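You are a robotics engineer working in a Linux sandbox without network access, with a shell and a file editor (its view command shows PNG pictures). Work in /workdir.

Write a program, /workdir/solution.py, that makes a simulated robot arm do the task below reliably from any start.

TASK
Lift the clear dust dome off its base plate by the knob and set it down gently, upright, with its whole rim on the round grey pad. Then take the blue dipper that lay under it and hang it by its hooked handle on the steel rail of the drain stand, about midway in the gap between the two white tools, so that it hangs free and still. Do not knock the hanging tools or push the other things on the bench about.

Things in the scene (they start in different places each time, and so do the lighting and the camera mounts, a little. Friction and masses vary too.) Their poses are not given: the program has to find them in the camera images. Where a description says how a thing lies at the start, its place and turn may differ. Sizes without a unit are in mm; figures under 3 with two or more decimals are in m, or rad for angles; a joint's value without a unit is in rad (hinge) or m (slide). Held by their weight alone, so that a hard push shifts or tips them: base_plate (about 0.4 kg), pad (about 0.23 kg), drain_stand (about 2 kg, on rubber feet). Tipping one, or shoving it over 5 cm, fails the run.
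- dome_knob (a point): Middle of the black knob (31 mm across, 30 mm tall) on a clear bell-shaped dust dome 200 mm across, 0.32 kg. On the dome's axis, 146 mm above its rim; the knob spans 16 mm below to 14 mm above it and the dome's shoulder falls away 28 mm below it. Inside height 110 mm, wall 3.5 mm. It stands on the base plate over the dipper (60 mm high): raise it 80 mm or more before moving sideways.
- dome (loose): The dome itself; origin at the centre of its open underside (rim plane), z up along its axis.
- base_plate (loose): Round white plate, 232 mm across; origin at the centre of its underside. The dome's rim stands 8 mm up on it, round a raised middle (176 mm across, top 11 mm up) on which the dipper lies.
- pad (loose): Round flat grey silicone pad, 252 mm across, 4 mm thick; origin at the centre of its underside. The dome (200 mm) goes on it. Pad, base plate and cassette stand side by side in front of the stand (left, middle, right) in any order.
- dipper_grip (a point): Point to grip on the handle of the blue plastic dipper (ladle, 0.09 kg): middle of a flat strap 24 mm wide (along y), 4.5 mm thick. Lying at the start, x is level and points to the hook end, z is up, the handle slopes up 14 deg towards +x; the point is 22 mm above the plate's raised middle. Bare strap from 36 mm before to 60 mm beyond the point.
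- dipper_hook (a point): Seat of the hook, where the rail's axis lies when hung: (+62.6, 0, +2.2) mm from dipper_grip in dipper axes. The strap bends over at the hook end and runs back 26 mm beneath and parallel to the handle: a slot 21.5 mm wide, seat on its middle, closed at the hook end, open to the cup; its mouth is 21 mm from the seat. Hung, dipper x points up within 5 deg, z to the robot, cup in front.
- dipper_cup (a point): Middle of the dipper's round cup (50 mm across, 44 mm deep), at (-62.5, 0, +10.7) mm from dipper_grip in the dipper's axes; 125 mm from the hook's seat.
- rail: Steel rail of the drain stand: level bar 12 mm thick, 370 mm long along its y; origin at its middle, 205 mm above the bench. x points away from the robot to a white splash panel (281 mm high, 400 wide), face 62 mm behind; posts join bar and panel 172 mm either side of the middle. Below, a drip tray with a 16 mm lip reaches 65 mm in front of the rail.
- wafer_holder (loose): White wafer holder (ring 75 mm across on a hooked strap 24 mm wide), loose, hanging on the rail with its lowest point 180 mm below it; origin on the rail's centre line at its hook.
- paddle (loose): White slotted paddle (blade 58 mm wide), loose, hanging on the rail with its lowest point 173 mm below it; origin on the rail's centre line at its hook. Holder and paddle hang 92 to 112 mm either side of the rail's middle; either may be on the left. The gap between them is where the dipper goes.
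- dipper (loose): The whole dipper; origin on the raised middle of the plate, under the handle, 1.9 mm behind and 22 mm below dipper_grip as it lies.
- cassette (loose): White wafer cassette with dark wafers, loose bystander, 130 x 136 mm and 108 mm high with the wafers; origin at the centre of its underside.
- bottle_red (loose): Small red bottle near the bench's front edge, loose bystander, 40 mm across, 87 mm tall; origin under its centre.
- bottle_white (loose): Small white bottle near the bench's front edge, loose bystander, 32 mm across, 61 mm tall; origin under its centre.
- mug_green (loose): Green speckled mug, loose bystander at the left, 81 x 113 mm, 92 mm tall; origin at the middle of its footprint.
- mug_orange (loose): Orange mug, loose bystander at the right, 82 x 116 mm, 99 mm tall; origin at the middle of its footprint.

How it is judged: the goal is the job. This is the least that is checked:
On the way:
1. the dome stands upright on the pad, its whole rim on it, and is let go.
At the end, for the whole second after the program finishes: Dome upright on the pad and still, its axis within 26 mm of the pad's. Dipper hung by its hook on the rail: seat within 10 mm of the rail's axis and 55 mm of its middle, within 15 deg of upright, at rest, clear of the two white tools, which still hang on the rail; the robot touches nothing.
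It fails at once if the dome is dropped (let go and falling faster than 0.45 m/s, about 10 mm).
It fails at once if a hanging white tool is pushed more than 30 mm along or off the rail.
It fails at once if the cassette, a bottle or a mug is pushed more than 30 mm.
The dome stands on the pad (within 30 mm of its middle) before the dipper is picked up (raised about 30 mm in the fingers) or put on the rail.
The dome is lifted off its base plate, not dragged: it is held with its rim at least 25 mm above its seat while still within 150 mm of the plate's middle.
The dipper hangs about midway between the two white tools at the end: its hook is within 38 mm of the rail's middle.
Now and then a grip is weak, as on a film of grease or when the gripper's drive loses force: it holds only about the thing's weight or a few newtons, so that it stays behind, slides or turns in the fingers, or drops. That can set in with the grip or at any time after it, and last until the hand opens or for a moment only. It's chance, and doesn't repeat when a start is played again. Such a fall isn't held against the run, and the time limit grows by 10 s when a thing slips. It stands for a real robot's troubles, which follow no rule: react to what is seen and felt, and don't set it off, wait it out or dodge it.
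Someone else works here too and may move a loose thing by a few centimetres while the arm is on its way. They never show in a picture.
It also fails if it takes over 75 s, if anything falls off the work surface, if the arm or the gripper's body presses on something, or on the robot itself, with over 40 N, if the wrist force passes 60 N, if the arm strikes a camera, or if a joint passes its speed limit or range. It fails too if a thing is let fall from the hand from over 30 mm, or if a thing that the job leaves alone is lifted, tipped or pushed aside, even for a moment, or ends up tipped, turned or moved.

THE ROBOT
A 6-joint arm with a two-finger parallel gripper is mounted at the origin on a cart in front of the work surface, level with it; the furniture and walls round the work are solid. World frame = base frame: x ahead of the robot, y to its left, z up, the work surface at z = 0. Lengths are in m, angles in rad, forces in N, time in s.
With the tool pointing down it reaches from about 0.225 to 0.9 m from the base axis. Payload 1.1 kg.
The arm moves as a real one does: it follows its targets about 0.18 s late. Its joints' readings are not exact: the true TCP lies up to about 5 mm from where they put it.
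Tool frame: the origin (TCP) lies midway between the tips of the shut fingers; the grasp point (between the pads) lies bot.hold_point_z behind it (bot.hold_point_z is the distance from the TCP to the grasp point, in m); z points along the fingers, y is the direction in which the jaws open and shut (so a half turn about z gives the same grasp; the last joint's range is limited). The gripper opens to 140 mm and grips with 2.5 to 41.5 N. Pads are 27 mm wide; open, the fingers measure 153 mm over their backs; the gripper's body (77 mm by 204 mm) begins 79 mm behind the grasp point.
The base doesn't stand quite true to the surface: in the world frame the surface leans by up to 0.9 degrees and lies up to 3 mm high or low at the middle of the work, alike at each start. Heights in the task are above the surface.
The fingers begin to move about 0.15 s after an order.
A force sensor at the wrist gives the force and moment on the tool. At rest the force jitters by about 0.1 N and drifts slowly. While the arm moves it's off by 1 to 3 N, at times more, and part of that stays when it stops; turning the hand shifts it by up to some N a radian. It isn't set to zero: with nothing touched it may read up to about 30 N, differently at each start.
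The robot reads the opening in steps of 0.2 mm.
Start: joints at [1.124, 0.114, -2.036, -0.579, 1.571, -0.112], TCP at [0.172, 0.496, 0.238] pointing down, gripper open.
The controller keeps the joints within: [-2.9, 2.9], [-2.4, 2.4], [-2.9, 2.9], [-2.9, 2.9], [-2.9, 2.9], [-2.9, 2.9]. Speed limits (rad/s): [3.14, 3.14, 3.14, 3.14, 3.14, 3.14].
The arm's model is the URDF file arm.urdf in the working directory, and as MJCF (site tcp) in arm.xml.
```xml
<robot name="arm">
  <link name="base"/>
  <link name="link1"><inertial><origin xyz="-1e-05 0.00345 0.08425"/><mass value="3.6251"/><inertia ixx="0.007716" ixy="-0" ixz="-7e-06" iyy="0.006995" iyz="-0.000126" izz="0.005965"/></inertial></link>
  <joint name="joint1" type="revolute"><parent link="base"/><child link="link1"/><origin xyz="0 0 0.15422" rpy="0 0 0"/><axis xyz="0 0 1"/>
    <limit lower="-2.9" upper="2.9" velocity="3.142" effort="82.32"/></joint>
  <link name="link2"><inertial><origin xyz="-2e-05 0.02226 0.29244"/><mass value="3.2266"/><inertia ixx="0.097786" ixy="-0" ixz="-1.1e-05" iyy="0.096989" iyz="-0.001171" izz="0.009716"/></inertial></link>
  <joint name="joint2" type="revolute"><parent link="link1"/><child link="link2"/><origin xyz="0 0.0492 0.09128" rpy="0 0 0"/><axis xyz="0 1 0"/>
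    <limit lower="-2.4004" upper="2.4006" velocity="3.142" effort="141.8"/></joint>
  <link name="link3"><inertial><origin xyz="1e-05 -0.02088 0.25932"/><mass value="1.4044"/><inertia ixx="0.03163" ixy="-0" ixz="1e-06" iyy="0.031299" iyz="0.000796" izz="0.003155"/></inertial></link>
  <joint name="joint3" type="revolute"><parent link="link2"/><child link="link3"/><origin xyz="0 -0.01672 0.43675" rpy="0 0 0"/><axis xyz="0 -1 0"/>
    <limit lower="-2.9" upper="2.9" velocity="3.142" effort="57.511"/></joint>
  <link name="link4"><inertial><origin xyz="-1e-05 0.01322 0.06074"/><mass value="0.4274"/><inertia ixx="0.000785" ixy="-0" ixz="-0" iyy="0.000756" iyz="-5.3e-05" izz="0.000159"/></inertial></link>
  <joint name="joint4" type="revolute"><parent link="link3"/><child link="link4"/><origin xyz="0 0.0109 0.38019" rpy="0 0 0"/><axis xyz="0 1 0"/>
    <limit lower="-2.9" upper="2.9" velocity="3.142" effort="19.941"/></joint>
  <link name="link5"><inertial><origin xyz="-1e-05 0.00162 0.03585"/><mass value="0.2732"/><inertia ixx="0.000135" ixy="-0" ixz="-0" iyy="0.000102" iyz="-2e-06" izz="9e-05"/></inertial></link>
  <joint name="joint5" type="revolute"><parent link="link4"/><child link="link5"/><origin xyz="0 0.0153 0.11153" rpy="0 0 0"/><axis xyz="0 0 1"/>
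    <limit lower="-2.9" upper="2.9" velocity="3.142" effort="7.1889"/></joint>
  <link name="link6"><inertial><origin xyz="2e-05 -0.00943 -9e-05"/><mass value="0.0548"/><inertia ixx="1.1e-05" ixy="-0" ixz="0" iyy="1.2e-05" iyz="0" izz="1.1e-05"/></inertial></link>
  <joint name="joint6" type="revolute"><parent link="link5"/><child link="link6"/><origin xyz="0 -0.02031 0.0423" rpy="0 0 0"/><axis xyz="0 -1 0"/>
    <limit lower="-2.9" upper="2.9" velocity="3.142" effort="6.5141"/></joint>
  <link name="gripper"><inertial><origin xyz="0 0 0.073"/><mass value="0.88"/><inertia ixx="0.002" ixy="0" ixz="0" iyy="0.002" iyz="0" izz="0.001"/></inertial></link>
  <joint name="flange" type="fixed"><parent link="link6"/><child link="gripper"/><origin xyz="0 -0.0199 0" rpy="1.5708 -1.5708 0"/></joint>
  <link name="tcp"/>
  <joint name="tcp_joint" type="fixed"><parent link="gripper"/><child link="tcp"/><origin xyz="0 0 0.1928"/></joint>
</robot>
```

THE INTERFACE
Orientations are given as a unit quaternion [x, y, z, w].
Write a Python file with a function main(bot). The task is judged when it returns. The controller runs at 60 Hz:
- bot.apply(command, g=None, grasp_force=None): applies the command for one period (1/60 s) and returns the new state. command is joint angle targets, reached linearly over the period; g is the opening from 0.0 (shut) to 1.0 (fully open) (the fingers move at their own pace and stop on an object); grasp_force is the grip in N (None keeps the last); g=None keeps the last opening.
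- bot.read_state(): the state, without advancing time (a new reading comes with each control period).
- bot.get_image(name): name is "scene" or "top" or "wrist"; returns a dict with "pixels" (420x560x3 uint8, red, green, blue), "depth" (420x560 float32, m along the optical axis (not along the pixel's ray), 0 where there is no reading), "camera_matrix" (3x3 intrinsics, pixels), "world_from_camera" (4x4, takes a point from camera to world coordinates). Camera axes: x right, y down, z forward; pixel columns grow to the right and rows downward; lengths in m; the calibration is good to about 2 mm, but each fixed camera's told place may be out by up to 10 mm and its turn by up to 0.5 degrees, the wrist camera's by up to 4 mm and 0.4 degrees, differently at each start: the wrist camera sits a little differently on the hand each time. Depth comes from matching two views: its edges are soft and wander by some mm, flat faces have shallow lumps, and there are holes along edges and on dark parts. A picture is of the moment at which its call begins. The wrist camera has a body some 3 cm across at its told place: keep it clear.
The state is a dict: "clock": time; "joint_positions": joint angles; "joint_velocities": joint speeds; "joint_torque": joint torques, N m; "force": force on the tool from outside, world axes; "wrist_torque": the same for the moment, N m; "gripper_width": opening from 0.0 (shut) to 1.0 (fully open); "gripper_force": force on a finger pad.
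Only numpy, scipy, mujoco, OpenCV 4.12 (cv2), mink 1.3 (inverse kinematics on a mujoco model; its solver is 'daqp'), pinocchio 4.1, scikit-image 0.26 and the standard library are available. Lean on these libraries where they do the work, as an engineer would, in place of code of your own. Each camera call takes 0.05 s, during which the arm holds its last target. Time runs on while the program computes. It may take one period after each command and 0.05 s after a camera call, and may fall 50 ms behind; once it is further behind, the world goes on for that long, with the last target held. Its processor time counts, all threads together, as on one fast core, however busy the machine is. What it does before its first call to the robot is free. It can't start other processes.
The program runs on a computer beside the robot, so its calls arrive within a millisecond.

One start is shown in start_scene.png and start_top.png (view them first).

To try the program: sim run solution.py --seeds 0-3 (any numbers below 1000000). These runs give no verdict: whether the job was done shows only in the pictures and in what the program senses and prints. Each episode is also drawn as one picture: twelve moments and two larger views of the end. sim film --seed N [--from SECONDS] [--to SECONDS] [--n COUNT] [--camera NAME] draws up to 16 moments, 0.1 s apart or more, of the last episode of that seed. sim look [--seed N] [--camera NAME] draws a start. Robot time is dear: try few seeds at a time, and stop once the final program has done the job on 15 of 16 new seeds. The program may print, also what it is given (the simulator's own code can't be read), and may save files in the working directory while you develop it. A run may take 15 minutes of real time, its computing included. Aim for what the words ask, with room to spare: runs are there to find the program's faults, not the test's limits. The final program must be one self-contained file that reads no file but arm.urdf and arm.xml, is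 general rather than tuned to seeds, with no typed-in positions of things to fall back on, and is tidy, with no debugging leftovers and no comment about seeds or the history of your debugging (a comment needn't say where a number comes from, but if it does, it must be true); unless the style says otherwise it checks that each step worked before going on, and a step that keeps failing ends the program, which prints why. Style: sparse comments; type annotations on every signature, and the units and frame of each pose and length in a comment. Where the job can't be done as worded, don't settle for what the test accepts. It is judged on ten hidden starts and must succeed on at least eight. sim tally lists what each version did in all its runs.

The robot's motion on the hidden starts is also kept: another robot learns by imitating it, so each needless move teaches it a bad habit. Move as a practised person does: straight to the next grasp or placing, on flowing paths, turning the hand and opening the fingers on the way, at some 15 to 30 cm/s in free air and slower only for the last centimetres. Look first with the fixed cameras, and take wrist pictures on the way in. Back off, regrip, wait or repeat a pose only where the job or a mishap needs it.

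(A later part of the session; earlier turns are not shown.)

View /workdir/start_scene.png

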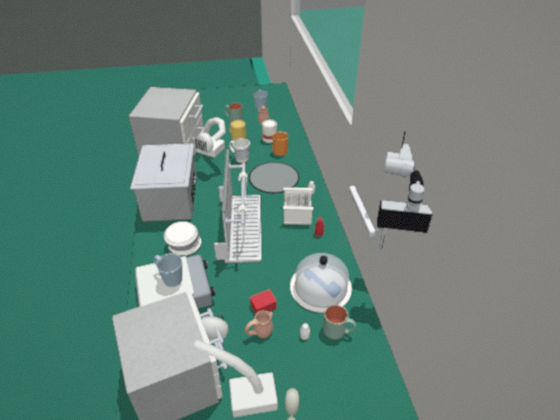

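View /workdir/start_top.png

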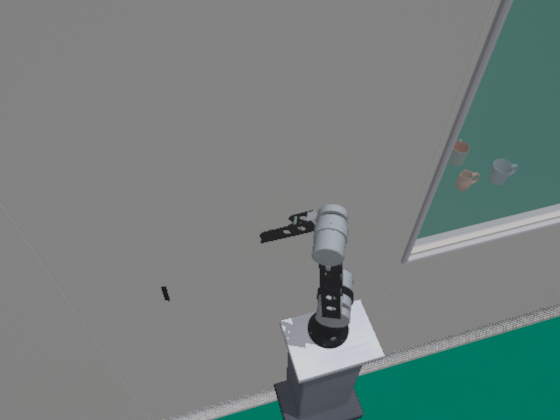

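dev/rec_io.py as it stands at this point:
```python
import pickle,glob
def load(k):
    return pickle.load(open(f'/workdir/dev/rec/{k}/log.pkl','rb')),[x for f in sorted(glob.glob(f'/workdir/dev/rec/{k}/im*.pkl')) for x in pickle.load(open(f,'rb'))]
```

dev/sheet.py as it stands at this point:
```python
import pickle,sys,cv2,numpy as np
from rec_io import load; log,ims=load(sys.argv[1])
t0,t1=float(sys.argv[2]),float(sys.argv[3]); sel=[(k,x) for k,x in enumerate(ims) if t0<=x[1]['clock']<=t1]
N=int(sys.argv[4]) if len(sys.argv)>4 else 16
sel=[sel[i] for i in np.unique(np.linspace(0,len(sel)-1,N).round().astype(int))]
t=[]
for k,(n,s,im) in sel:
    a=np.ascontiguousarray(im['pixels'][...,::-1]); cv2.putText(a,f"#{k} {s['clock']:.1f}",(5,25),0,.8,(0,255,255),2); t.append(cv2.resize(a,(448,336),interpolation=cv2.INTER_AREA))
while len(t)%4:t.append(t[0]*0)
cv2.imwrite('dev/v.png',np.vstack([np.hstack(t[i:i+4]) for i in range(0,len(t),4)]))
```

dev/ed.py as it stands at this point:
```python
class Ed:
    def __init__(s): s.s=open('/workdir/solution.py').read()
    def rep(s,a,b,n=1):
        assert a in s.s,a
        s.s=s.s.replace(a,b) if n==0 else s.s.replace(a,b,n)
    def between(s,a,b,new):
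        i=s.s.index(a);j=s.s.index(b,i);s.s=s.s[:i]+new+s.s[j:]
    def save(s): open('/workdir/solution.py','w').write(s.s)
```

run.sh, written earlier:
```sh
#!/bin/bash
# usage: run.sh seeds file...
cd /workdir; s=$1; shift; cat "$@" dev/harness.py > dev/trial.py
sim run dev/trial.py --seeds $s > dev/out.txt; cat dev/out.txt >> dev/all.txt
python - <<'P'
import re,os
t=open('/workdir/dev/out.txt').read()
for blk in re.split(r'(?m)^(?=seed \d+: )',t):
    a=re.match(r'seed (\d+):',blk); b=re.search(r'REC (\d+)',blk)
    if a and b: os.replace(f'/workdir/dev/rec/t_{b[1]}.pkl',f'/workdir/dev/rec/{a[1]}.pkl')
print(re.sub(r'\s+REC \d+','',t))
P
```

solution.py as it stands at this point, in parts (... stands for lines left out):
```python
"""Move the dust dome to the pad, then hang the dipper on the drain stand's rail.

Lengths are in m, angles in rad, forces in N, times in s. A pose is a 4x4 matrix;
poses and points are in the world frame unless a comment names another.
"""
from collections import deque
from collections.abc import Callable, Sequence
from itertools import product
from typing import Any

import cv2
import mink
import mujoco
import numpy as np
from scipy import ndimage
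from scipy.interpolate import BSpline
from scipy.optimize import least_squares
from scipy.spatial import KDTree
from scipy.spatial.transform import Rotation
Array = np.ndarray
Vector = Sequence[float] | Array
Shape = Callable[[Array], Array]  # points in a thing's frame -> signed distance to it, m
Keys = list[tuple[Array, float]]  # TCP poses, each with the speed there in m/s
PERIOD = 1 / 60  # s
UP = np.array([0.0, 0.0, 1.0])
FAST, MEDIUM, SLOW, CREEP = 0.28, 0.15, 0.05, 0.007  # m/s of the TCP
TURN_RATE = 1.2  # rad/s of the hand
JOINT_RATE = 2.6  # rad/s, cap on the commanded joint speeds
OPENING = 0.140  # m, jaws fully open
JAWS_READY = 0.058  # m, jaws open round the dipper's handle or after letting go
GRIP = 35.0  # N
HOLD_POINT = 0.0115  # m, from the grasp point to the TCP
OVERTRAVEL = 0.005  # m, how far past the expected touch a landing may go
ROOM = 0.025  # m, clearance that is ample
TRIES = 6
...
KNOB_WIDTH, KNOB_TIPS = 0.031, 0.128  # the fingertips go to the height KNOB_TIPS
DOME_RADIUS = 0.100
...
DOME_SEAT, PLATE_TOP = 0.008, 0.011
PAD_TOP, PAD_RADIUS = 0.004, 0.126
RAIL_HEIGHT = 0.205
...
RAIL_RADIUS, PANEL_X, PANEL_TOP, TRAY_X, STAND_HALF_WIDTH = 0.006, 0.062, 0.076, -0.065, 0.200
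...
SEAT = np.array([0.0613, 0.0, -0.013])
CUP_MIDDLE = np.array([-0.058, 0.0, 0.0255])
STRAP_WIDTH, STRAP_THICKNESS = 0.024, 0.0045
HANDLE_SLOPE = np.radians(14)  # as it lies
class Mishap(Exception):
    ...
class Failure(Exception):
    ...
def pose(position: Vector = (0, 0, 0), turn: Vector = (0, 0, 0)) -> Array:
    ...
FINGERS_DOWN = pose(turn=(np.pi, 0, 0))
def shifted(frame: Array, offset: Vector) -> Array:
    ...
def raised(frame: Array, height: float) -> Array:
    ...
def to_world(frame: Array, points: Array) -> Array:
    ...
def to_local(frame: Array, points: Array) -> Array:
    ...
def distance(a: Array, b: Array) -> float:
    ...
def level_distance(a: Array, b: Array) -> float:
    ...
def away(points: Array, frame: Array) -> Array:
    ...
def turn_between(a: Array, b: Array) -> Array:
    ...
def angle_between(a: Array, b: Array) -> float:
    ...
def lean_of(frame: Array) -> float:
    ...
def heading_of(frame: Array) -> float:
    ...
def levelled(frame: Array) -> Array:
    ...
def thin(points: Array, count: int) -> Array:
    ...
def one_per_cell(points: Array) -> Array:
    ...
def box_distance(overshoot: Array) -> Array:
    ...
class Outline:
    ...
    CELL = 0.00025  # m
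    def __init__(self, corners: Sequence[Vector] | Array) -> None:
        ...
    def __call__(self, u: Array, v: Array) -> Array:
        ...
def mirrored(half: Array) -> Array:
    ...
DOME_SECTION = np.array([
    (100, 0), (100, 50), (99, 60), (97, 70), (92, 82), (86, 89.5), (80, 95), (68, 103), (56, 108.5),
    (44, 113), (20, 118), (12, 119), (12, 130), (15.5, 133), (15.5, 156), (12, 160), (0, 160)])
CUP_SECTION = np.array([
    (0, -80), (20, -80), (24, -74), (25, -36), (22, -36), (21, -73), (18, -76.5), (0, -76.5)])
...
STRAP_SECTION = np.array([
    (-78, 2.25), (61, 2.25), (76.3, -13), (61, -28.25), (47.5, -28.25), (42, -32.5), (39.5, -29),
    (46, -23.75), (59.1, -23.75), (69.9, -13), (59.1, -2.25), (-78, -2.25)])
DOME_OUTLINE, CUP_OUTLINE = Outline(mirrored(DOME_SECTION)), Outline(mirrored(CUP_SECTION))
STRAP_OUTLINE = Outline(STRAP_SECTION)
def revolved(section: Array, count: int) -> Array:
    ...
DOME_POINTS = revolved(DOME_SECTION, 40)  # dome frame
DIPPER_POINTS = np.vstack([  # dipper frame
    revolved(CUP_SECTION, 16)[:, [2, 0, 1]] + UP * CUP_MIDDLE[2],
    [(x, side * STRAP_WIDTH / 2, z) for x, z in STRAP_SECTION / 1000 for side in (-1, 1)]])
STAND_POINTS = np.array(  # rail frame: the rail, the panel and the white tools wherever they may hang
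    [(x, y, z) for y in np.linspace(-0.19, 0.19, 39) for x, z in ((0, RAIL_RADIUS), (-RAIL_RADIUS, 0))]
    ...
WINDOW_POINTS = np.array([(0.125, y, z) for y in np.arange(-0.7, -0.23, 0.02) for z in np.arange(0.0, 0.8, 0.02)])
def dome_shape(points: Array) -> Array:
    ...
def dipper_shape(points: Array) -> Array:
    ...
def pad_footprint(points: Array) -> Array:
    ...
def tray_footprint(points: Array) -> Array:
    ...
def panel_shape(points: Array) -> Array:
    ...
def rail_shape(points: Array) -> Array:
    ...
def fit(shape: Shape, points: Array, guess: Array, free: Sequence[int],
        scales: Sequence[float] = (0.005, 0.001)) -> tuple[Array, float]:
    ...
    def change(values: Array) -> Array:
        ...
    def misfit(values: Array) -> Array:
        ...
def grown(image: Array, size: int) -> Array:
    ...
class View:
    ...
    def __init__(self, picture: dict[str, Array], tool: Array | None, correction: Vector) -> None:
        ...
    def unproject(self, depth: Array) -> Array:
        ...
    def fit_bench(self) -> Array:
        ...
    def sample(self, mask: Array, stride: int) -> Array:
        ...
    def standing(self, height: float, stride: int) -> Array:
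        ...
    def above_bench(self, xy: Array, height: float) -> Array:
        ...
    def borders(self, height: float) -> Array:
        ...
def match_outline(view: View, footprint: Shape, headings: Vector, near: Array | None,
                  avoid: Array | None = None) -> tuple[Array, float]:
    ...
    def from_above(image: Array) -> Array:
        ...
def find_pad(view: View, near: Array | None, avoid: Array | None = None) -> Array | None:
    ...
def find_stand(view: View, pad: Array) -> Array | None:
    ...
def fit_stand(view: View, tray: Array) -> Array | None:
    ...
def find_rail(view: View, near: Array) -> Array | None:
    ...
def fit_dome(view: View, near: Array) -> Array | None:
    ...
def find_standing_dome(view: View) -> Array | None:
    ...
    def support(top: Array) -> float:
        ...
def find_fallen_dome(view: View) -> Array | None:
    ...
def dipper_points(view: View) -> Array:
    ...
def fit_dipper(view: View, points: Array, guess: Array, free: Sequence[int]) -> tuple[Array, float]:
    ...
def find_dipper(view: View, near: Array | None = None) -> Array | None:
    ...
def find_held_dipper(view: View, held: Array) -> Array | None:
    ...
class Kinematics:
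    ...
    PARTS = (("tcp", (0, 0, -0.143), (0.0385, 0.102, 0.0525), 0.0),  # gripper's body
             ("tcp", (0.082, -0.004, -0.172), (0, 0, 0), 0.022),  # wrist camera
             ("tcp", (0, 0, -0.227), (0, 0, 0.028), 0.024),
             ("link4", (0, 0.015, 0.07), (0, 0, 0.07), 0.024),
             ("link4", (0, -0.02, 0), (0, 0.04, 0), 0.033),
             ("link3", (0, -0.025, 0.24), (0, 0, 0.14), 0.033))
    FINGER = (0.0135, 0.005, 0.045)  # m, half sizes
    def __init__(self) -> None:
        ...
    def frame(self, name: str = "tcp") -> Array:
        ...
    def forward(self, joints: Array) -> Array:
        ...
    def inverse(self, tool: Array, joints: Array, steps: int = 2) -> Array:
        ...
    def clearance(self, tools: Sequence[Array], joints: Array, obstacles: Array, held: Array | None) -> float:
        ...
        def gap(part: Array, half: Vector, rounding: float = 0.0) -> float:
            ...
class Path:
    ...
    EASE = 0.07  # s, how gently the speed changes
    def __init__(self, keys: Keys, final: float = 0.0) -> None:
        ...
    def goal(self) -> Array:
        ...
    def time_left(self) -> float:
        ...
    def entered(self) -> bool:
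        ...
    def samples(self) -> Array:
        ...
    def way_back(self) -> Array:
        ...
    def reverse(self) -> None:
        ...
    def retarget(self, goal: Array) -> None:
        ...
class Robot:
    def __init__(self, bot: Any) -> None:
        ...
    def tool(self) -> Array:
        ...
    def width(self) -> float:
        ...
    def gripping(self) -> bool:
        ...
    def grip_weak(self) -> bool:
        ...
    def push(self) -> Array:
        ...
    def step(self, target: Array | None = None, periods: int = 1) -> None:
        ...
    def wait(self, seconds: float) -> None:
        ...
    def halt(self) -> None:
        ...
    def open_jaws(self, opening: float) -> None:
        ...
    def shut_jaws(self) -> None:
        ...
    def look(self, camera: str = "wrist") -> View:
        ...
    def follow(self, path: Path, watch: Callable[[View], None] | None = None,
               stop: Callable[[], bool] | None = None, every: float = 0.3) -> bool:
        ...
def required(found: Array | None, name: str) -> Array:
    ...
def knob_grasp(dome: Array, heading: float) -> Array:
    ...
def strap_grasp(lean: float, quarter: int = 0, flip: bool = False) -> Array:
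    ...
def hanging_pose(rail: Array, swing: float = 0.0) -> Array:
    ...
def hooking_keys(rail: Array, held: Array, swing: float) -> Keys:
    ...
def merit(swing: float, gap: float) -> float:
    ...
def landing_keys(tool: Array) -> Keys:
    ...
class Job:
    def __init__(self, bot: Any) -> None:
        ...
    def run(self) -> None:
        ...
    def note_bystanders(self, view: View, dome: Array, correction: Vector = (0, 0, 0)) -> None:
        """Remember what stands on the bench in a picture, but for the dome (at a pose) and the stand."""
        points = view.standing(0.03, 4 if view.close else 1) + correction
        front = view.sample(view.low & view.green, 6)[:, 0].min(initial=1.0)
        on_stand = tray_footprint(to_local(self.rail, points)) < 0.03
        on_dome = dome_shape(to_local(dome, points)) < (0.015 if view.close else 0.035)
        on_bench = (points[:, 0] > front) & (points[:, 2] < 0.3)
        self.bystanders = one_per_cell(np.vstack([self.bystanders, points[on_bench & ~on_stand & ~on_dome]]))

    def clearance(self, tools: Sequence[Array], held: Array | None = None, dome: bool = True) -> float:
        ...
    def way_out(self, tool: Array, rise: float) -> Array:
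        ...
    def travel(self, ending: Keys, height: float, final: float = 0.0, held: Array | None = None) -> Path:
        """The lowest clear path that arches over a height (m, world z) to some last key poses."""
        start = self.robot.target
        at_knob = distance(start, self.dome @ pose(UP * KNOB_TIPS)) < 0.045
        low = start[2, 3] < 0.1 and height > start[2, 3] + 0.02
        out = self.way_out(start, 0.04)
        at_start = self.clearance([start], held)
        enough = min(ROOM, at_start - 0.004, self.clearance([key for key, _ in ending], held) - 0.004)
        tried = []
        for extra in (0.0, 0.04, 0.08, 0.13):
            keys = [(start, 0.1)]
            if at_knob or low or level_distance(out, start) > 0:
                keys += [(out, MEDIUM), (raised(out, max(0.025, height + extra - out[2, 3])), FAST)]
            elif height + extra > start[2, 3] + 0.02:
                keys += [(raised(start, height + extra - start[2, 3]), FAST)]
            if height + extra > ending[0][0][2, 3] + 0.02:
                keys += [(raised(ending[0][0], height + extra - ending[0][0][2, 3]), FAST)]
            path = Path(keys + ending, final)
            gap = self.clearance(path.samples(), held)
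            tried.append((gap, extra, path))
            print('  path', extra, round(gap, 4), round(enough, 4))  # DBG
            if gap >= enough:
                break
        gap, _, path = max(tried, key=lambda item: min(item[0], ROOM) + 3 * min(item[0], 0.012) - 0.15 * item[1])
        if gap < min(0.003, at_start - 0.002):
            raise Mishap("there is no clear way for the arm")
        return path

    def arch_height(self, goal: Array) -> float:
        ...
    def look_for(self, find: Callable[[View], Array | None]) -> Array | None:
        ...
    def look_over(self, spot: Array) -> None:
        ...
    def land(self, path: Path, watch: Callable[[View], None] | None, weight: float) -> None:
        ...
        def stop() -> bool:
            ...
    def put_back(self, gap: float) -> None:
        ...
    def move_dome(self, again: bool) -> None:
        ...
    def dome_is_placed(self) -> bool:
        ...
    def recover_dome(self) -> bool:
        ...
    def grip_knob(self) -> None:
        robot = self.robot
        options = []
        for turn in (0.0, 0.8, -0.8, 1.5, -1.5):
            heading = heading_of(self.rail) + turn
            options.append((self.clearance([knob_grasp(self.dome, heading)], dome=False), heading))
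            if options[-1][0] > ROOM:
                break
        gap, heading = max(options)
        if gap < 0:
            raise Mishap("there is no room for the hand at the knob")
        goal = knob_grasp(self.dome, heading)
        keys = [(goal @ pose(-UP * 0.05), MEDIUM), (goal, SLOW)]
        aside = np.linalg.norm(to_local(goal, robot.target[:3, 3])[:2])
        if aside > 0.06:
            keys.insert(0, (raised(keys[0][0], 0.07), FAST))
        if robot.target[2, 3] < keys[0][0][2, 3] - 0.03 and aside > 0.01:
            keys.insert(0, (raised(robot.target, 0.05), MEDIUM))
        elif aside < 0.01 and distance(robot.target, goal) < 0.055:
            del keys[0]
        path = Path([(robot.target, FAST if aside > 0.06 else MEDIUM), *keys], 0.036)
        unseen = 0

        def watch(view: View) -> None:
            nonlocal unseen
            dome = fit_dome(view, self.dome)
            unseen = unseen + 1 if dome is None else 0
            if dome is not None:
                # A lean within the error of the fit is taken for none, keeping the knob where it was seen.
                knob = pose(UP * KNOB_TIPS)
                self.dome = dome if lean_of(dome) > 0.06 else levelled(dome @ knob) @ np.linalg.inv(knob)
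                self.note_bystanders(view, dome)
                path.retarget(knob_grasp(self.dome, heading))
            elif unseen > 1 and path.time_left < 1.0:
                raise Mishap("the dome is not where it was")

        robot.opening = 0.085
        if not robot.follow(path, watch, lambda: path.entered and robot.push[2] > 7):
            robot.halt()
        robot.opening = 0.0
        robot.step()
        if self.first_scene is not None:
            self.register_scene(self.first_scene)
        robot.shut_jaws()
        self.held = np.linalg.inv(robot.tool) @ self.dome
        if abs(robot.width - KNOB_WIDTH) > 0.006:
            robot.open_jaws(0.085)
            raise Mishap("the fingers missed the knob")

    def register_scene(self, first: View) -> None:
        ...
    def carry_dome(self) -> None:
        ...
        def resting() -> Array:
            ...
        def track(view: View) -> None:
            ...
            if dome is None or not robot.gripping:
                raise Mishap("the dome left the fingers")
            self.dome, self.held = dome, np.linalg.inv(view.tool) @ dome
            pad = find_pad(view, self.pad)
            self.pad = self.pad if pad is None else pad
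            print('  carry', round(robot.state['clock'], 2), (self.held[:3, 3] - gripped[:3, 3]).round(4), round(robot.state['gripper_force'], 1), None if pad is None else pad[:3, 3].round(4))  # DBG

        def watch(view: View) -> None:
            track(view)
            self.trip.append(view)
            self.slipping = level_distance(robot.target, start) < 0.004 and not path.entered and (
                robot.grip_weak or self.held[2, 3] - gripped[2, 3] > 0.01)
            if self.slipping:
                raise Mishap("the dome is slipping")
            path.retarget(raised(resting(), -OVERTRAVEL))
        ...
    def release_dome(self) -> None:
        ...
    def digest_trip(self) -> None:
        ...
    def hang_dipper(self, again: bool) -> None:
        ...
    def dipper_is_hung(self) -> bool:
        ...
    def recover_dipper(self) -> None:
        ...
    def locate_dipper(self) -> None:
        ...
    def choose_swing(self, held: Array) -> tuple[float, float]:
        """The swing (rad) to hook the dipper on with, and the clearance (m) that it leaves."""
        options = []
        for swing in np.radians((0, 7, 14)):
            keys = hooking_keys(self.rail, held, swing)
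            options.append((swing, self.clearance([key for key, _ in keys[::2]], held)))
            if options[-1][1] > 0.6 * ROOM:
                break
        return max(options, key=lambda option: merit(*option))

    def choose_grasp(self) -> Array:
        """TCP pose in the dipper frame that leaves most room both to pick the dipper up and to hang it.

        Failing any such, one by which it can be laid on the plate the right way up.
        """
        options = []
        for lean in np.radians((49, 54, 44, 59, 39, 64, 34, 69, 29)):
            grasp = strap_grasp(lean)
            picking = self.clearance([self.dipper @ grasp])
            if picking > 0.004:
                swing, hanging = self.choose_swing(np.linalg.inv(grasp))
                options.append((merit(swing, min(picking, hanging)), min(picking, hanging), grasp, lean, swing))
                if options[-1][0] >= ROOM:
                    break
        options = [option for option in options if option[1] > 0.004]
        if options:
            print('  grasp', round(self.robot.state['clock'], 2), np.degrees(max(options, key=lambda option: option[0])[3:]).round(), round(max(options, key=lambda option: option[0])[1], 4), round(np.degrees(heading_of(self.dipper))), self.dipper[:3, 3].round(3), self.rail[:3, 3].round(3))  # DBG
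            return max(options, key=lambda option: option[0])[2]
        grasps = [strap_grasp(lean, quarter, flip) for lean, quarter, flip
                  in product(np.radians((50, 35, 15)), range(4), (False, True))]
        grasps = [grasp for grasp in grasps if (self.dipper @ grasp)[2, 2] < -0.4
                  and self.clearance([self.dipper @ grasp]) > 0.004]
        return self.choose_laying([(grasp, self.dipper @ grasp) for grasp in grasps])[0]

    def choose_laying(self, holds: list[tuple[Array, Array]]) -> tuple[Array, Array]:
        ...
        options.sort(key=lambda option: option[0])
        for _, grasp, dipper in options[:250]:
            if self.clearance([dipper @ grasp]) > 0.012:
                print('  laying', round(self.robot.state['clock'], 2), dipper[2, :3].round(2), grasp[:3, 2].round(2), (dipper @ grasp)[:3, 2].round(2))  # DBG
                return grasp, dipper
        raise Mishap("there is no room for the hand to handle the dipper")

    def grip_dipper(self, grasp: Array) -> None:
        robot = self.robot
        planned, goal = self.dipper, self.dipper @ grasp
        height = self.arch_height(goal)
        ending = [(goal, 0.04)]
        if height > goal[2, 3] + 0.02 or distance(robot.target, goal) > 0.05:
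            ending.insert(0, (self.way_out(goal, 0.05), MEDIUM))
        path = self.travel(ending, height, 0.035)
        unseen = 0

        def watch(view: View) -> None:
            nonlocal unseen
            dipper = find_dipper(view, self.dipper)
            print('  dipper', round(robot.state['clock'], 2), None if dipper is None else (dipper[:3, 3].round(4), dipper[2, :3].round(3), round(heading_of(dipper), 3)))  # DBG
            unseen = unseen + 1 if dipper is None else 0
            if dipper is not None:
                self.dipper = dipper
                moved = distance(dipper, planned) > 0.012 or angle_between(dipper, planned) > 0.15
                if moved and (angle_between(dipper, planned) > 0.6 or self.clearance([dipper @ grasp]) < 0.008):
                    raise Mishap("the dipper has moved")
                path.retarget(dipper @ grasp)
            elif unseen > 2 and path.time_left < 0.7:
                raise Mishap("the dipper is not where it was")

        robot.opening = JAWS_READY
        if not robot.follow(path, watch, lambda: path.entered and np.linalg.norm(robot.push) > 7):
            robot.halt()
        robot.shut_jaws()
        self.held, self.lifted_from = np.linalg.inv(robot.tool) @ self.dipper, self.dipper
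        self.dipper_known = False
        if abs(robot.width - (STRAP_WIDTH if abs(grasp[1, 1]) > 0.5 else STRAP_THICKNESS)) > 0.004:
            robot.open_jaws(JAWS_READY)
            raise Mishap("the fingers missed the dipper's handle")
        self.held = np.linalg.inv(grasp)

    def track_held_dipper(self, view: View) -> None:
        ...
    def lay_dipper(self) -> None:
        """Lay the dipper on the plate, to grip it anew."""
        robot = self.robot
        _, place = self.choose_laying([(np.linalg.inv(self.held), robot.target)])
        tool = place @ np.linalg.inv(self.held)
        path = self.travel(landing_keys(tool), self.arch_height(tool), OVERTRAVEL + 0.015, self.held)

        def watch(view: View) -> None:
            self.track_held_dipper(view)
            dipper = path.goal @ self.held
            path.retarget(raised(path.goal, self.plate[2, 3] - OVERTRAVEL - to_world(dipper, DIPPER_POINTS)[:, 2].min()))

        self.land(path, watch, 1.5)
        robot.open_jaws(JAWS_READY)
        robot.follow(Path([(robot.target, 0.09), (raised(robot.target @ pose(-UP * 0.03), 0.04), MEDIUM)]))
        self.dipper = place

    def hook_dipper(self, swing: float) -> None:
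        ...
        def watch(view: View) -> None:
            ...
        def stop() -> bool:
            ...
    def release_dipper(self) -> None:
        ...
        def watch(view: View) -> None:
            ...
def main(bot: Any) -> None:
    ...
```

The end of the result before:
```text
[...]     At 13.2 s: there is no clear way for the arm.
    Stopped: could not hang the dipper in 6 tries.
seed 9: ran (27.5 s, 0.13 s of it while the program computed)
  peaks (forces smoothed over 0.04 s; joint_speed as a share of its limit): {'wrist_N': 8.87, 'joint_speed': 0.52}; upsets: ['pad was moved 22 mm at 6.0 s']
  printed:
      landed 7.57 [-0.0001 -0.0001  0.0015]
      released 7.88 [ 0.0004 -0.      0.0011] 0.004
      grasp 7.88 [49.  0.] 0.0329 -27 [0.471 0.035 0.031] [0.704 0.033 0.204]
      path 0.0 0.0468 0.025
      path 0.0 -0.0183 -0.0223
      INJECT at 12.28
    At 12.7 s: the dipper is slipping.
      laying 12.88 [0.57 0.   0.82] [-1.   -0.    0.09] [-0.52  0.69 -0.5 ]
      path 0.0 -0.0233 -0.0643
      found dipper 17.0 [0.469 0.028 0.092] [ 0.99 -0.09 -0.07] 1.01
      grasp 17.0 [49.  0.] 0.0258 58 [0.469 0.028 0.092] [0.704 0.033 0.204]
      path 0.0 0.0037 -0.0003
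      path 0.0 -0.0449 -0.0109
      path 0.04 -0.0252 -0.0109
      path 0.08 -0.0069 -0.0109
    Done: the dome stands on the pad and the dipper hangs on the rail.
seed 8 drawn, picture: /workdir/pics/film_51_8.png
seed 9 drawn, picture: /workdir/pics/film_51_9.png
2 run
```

```bash
cd /workdir; cat > dev/replay.py <<'E'
import sys; sys.path[:0]=['.','dev']
from solution import *
import solution as S
from rec_io import load
np.set_printoptions(precision=3,suppress=True,linewidth=170)
class End(Exception): pass
class Replay:
    def __init__(s,k): s.log,s.ims=load(k); s.i=s.j=0
    def read_state(s): return s.ims[0][1]
    def apply(s,*a):
        if s.i>=len(s.log): raise End
        s.i+=1; return s.log[s.i-1][3]
    def get_image(s,n):
        if s.j>=len(s.ims): raise End
        s.j+=1; return s.ims[s.j-1][2]
def worst(j,tools,held):
    K=j.robot.kinematics;q=j.robot.joints;best=(9,)
    for nm,O in dict(by=j.bystanders,win=WINDOW_POINTS,stand=to_world(j.rail,STAND_POINTS),dome=to_world(j.dome,DOME_POINTS)).items():
        q=j.robot.joints
        for i,T in enumerate(tools):
            q=K.inverse(T,q,15)
            parts=[(n+str(k),K.frame(n)@pose(m),h,r,1) for k,(n,m,h,r) in enumerate(K.PARTS)]+[('fing',T@pose((0,s*((JAWS_READY if held is None else STRAP_WIDTH)/2+.005),-.045)),K.FINGER,0,4) for s in(-1,1)]
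            if held is not None: parts.append(('cup',T@held@pose(CUP_MIDDLE),(0,0,0),.033,2))
            for n,F,h,r,w in parts:
                g=(box_distance(abs(to_local(F,O))-h)-r)*w
                if g.min()<best[0]: best=(round(g.min(),4),nm,n,i,len(tools),O[g.argmin()],T[:3,3])
    return best
if __name__=='__main__':
    oc=Job.clearance
    def cl(self,tools,held=None,dome=True):
        g=oc(self,tools,held,dome)
        if len(tools)>6 and g<.012: print('   WORST',round(g,4),worst(self,tools,held),'plate',self.plate[:3,3],'dome',self.dome[:3,3])
        return g
    Job.clearance=cl
    try: main(Replay(sys.argv[1]))
    except End: pass
E
python dev/replay.py 8 | grep -v '^  \(carry\|dipper\|hook\|hung\)' | head -12; python dev/replay.py 9 | grep -v '^  \(carry\|dipper\|hook\|hung\)'; python dev/sheet.py 9 11.5 19 12
```

View /workdir/dev/v.png

```text
  landed 7.16 [0.    0.    0.002]
  released 7.47 [ 0.001 -0.     0.001] 0.005
  grasp 7.47 [54.  7.] 0.0251 -2 [0.474 0.294 0.03 ] [0.659 0.023 0.205]
  path 0.0 0.0412 0.025
  path 0.0 0.0388 0.0211
At 12.2 s: the dipper is slipping.
  laying 12.39 [0.57 0.   0.82] [-1.   -0.    0.09] [-0.87  0.02 -0.5 ]
   WORST -0.0032 (np.float64(-0.0032), 'stand', 'tcp0', 11, 15, array([0.658, 0.213, 0.205]), array([0.479, 0.294, 0.143])) plate [0.473 0.297 0.01 ] dome [0.441 0.023 0.003]
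  path 0.0 -0.0032 0.0166
   WORST -0.0028 (np.float64(-0.0028), 'stand', 'tcp0', 15, 18, array([0.658, 0.213, 0.205]), array([0.479, 0.294, 0.134])) plate [0.473 0.297 0.01 ] dome [0.441 0.023 0.003]
  path 0.04 -0.0028 0.0166
   WORST -0.0034 (np.float64(-0.0034), 'stand', 'tcp0', 18, 22, array([0.658, 0.193, 0.205]), array([0.479, 0.294, 0.142])) plate [0.473 0.297 0.01 ] dome [0.441 0.023 0.003]
  landed 7.57 [-0.    -0.     0.002]
  released 7.88 [ 0.    -0.     0.001] 0.004
  grasp 7.88 [49.  0.] 0.0329 -27 [0.471 0.035 0.031] [0.704 0.033 0.204]
  path 0.0 0.0468 0.025
   WORST -0.0183 (np.float64(-0.0183), 'by', 'cup', 0, 21, array([0.405, 0.041, 0.035]), array([0.464, 0.038, 0.026])) plate [0.467 0.035 0.01 ] dome [ 0.407 -0.273  0.002]
  path 0.0 -0.0183 -0.0223
At 12.7 s: the dipper is slipping.
  laying 12.88 [0.57 0.   0.82] [-1.   -0.    0.09] [-0.52  0.69 -0.5 ]
   WORST -0.0233 (np.float64(-0.0233), 'by', 'cup', 0, 15, array([0.521, 0.055, 0.156]), array([0.521, 0.035, 0.201])) plate [0.467 0.035 0.01 ] dome [ 0.407 -0.273  0.002]
  path 0.0 -0.0233 -0.0643
  found dipper 17.0 [0.469 0.028 0.092] [ 0.99 -0.09 -0.07] 1.01
  grasp 17.0 [49.  0.] 0.0258 58 [0.469 0.028 0.092] [0.704 0.033 0.204]
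   WORST 0.0037 (np.float64(0.0037), 'by', 'fing', 0, 29, array([0.525, 0.028, 0.147]), array([0.489, 0.01 , 0.153])) plate [0.467 0.035 0.01 ] dome [ 0.407 -0.273  0.002]
  path 0.0 0.0037 -0.0003
   WORST -0.0449 (np.float64(-0.0449), 'by', 'cup', 9, 17, array([0.527, 0.034, 0.147]), array([0.556, 0.025, 0.203])) plate [0.467 0.035 0.01 ] dome [ 0.407 -0.273  0.002]
  path 0.0 -0.0449 -0.0109
   WORST -0.0252 (np.float64(-0.0252), 'by', 'cup', 10, 20, array([0.529, 0.04 , 0.172]), array([0.54 , 0.025, 0.242])) plate [0.467 0.035 0.01 ] dome [ 0.407 -0.273  0.002]
  path 0.04 -0.0252 -0.0109
   WORST -0.0069 (np.float64(-0.0069), 'by', 'cup', 0, 24, array([0.44 , 0.073, 0.038]), array([0.472, 0.027, 0.082])) plate [0.467 0.035 0.01 ] dome [ 0.407 -0.273  0.002]
  path 0.08 -0.0069 -0.0109
Done: the dome stands on the pad and the dipper hangs on the rail.
```

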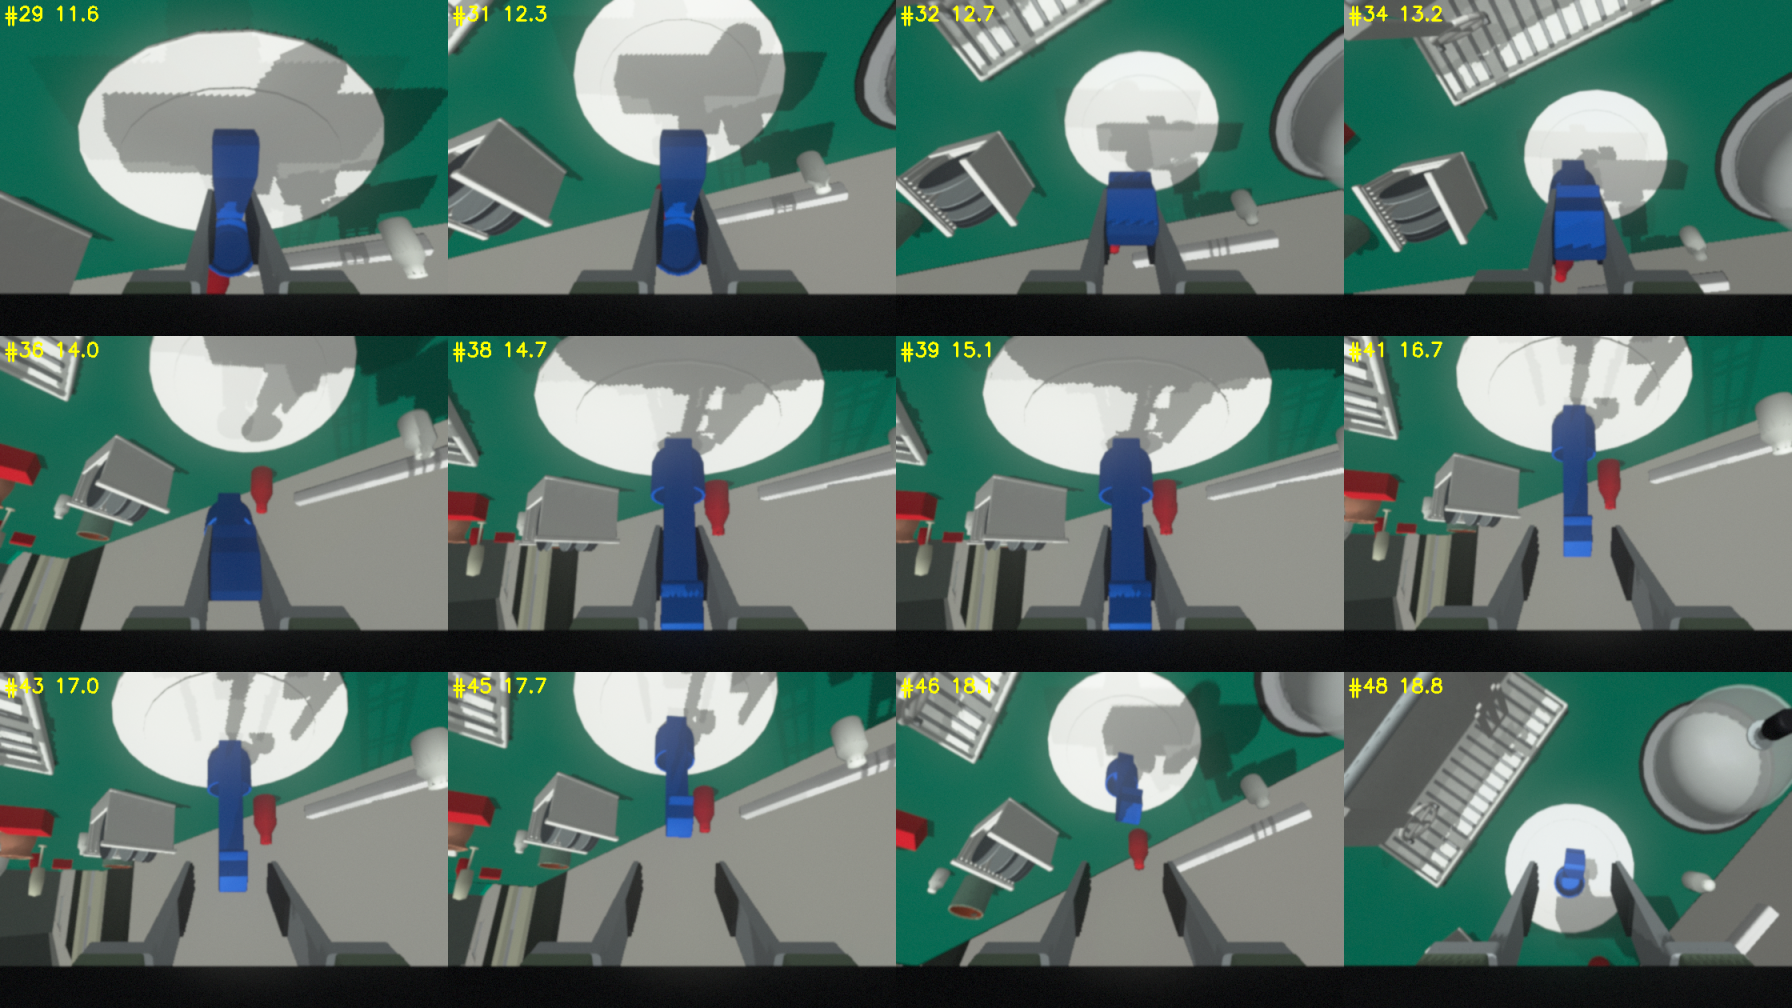

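```bash
cd /workdir; python - <<'E'
import sys; sys.path.insert(0,'dev')
from ed import Ed
e=Ed()
e.rep('''        on_bench = (points[:, 0] > front) & (points[:, 2] < 0.3)
''','''        on_bench = (points[:, 0] > front) & (points[:, 2] < 0.3)
        if view.close:
            on_bench &= np.linalg.norm(points - view.tool[:3, 3], axis=1) > 0.12
''')
e.rep('''        at_start = self.clearance([start], held)
        enough = min(ROOM, at_start - 0.004, self.clearance([key for key, _ in ending], held) - 0.004)
''','''        ends = min(self.clearance([start], held), self.clearance([key for key, _ in ending], held))
        enough = np.clip(ends - 0.004, 0.008, ROOM)
''')
e.rep("self.clearance(path.samples(), held)","self.clearance(path.samples()[2:], held)")
e.rep("if gap < min(0.003, at_start - 0.002):","if gap < 0.003:")
e.rep('''        options = []
        for lean in np.radians((49,''','''        self.bystanders = self.bystanders[dipper_shape(to_local(self.dipper, self.bystanders)) > 0.012]
        options = []
        for lean in np.radians((49,''')
e.between("        return self.choose_laying([(grasp,","    def grip_dipper",'''        for grasp, _ in self.layings([(grasp, self.dipper @ grasp) for grasp in grasps]):
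            return grasp
        raise Mishap("there is no room for the hand at the dipper")

    def layings(self, holds: list[tuple[Array, Array]]) -> Iterator[tuple[Array, Array]]:
        """Grasps and dipper poses, best first, that leave it on the plate right way up or standing on its cup.

        Each hold is a TCP pose in the dipper frame and the TCP's pose in the world beforehand.
        """
        options = []
        for slope, roll in product(np.radians((14, 25, 35, 45, 55, 62, 90)), (0, 0.2, -0.2, 0.35, -0.35)):
            standing = slope > 1.5
            if standing and roll:
                continue
            attitude = pose(turn=(0, -slope, 0)) @ pose(turn=(roll, 0, 0))
            points = to_world(attitude, DIPPER_POINTS)
            attitude = shifted(attitude, ((-0.04 if standing else -0.075) - points[:, 0].min(), 0, -points[:, 2].min()))
            for (grasp, before), turn in product(holds, np.radians(np.arange(-90, 91, 30))):
                dipper = self.plate @ pose(turn=UP * (heading_of(self.rail) + turn)) @ attitude
                tool = dipper @ grasp
                if tool[2, 2] < -0.5:
                    effort = (min(slope, 1.1) + 2 * abs(roll) + 0.1 * abs(turn) + 2 * tool[2, 2]
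                              - 0.15 * np.trace(before[:3, :3].T @ tool[:3, :3]))
                    options.append((effort, grasp, dipper, standing))
        options.sort(key=lambda option: option[0])
        for _, grasp, dipper, standing in options[:250]:
            needed = [raised(dipper @ grasp, 0.06), dipper @ grasp] + [dipper @ strap_grasp(1.0)] * int(standing)
            if all(self.clearance([tool]) > 0.012 for tool in needed):
                print('  laying', round(self.robot.state['clock'], 2), dipper[2, :3].round(2), grasp[:3, 2].round(2), (dipper @ grasp)[:3, 2].round(2))  # DBG
                yield grasp, dipper

''')
e.between("        _, place = self.choose_laying(","        def watch(view: View) -> None:\n            self.track_held_dipper(view)\n            dipper = path.goal",'''        for grasp, place in islice(self.layings([(np.linalg.inv(self.held), robot.target)]), 6):
            with suppress(Mishap):
                tool = place @ grasp
                path = self.travel(landing_keys(tool), self.arch_height(tool), OVERTRAVEL + 0.015, self.held)
                break
        else:
            raise Mishap("there is no room to lay the dipper down")

''')
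e.rep("from collections.abc import Callable, Sequence\nfrom itertools import product","from collections.abc import Callable, Iterator, Sequence\nfrom contextlib import suppress\nfrom itertools import islice, product")
e.save()
E
echo "INJECT=('dome',(1.2,2.6),.3)" > dev/inj.py; dev/run.sh 1,7 solution.py dev/inj.py; echo "INJECT=('dipper',(1.2,3.0),.3)" > dev/inj.py; dev/run.sh 8,9 solution.py dev/inj.py
```

```text
seed 1: ran (25.96 s, 0.14 s of it while the program computed)
  peaks (forces smoothed over 0.04 s; joint_speed as a share of its limit): {'wrist_N': 10.74, 'joint_speed': 0.5}
  printed:
      INJECT at 4.79
    At 5.3 s: the dome left the fingers.
      found dome [0.461 0.162 0.082] 1.04 [ 0.402 -0.276  0.   ]
      landed 13.51 [-0.0005  0.0002  0.0012]
      released 13.82 [-0.0002 -0.0002  0.0011] 0.01
      grasp 13.82 [54.  0.] 0.0269 -70 [0.492 0.337 0.031] [ 0.664 -0.073  0.203]
      path 0.0 0.05 0.025
      path 0.0 0.0467 0.0229
    Done: the dome stands on the pad and the dipper hangs on the rail.
seed 7: ran (20.35 s, 0.15 s of it while the program computed)
  peaks (forces smoothed over 0.04 s; joint_speed as a share of its limit): {'wrist_N': 4.74, 'joint_speed': 0.73}
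  printed:
      INJECT at 4.85
    At 5.2 s: the dome left the fingers.
      found dome [0.465 0.169 0.004] 0.07 [ 0.449  0.402 -0.   ]
      landed 9.52 [-0.0003 -0.0001  0.0014]
      released 9.83 [-0.0002 -0.      0.0012] 0.013
      grasp 9.83 [49.  0.] 0.0329 24 [0.463 0.029 0.031] [ 0.681 -0.016  0.202]
      path 0.0 0.0378 0.025
      path 0.0 0.0391 0.025
    Done: the dome stands on the pad and the dipper hangs on the rail.
seed 1 drawn, picture: /workdir/pics/film_53_1.png
seed 7 drawn, picture: /workdir/pics/film_53_7.png
2 run

seed 8: ran (15.77 s, 0.63 s of it while the program computed)
  peaks (forces smoothed over 0.04 s; joint_speed as a share of its limit): {'wrist_N': 7.47, 'joint_speed': 0.32}; upsets: ['pad was moved 16 mm at 5.6 s']
  printed:
      landed 7.24 [0.0003 0.0004 0.0006]
      released 7.56 [0.0004 0.0003 0.0006] 0.004
      grasp 7.56 [54.  7.] 0.0247 -1 [0.474 0.295 0.03 ] [0.659 0.022 0.205]
      path 0.0 0.04 0.025
      path 0.0 0.037 0.0207
      INJECT at 11.72
    At 11.9 s: the dipper is slipping.
      path 0.0 0.0408 0.025
    At 12.4 s: the dipper left the fingers.
      found dipper 12.72 [0.525 0.283 0.03 ] [ 0.22 -0.03  0.97] -0.08
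      grasp 12.72 [54.  7.] 0.0247 -5 [0.525 0.283 0.03 ] [0.659 0.022 0.205]
      path 0.0 -0.0021 0.008
      path 0.04 -0.0068 0.008
      path 0.08 -0.001 0.008
      path 0.13 -0.0011 0.008
    At 12.7 s: there is no clear way for the arm.
      found dipper 13.22 [0.525 0.282 0.03 ] [0.22 0.   0.97] -0.11
      grasp 13.22 [64.  0.] 0.0166 -6 [0.525 0.282 0.03 ] [0.659 0.022 0.205]
      path 0.0 -0.0173 0.008
      path 0.04 -0.013 0.008
      path 0.08 -0.0128 0.008
      path 0.13 -0.0158 0.008
    At 13.2 s: there is no clear way for the arm.
      found dipper 13.72 [0.525 0.281 0.031] [ 0.22 -0.    0.97] -0.13
      grasp 13.72 [64.  0.] 0.0133 -7 [0.525 0.281 0.031] [0.659 0.022 0.205]
      path 0.0 -0.0165 0.008
      path 0.04 -0.0126 0.008
      path 0.08 -0.0131 0.008
      path 0.13 -0.0175 0.008
    At 13.7 s: there is no clear way for the arm.
      found dipper 14.22 [0.526 0.281 0.031] [0.23 0.01 0.97] -0.13
      grasp 14.22 [64.  0.] 0.0121 -7 [0.526 0.281 0.031] [0.659 0.022 0.205]
      path 0.0 -0.0168 0.008
      path 0.04 -0.0128 0.008
      path 0.08 -0.0136 0.008
      path 0.13 -0.018 0.008
    At 14.2 s: there is no clear way for the arm.
    Stopped: could not hang the dipper in 6 tries.
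seed 9: ran (16.09 s, 0.16 s of it while the program computed)
  peaks (forces smoothed over 0.04 s; joint_speed as a share of its limit): {'wrist_N': 4.17, 'joint_speed': 0.47}; upsets: ['pad was moved 22 mm at 6.0 s']
  printed:
      landed 7.59 [ 0.0006 -0.0002  0.0013]
      released 7.91 [ 0.0007 -0.0002  0.0012] 0.011
      grasp 7.91 [49.  0.] 0.0329 -25 [0.471 0.035 0.031] [0.704 0.033 0.204]
      path 0.0 0.05 0.025
      path 0.0 0.05 0.025
      INJECT at 12.47
    At 12.7 s: the dipper is slipping.
      path 0.0 0.05 0.025
    At 13.1 s: the dipper left the fingers.
      found dipper 13.47 [0.566 0.025 0.024] [ 0.16 -0.01  0.99] -0.27
      grasp 13.47 [29.  0.] 0.0114 -16 [0.566 0.025 0.024] [0.704 0.033 0.204]
      path 0.0 -0.0106 0.008
      path 0.04 -0.008 0.008
      path 0.08 -0.0086 0.008
      path 0.13 -0.0101 0.008
    At 13.5 s: there is no clear way for the arm.
      found dipper 13.88 [0.565 0.025 0.024] [0.17 0.01 0.99] -0.28
      grasp 13.88 [29.  0.] 0.0137 -16 [0.565 0.025 0.024] [0.704 0.033 0.204]
      path 0.0 -0.0096 0.008
      path 0.04 -0.0057 0.008
      path 0.08 -0.0081 0.008
      path 0.13 -0.0074 0.008
    At 13.9 s: there is no clear way for the arm.
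      found dipper 14.28 [0.565 0.024 0.024] [ 0.16 -0.    0.99] -0.29
      grasp 14.28 [29.  0.] 0.0148 -17 [0.565 0.024 0.024] [0.704 0.033 0.204]
      path 0.0 -0.0096 0.008
      path 0.04 -0.0071 0.008
      path 0.08 -0.0079 0.008
      path 0.13 -0.0089 0.008
    At 14.3 s: there is no clear way for the arm.
      found dipper 14.68 [0.565 0.025 0.024] [0.17 0.01 0.99] -0.28
      grasp 14.68 [29.  0.] 0.015 -16 [0.565 0.025 0.024] [0.704 0.033 0.204]
      path 0.0 -0.0089 0.008
      path 0.04 -0.0053 0.008
      path 0.08 -0.0084 0.008
      path 0.13 -0.0067 0.008
    At 14.7 s: there is no clear way for the arm.
    Stopped: could not hang the dipper in 6 tries.
seed 8 drawn, picture: /workdir/pics/film_55_8.png
seed 9 drawn, picture: /workdir/pics/film_55_9.png
2 run
```

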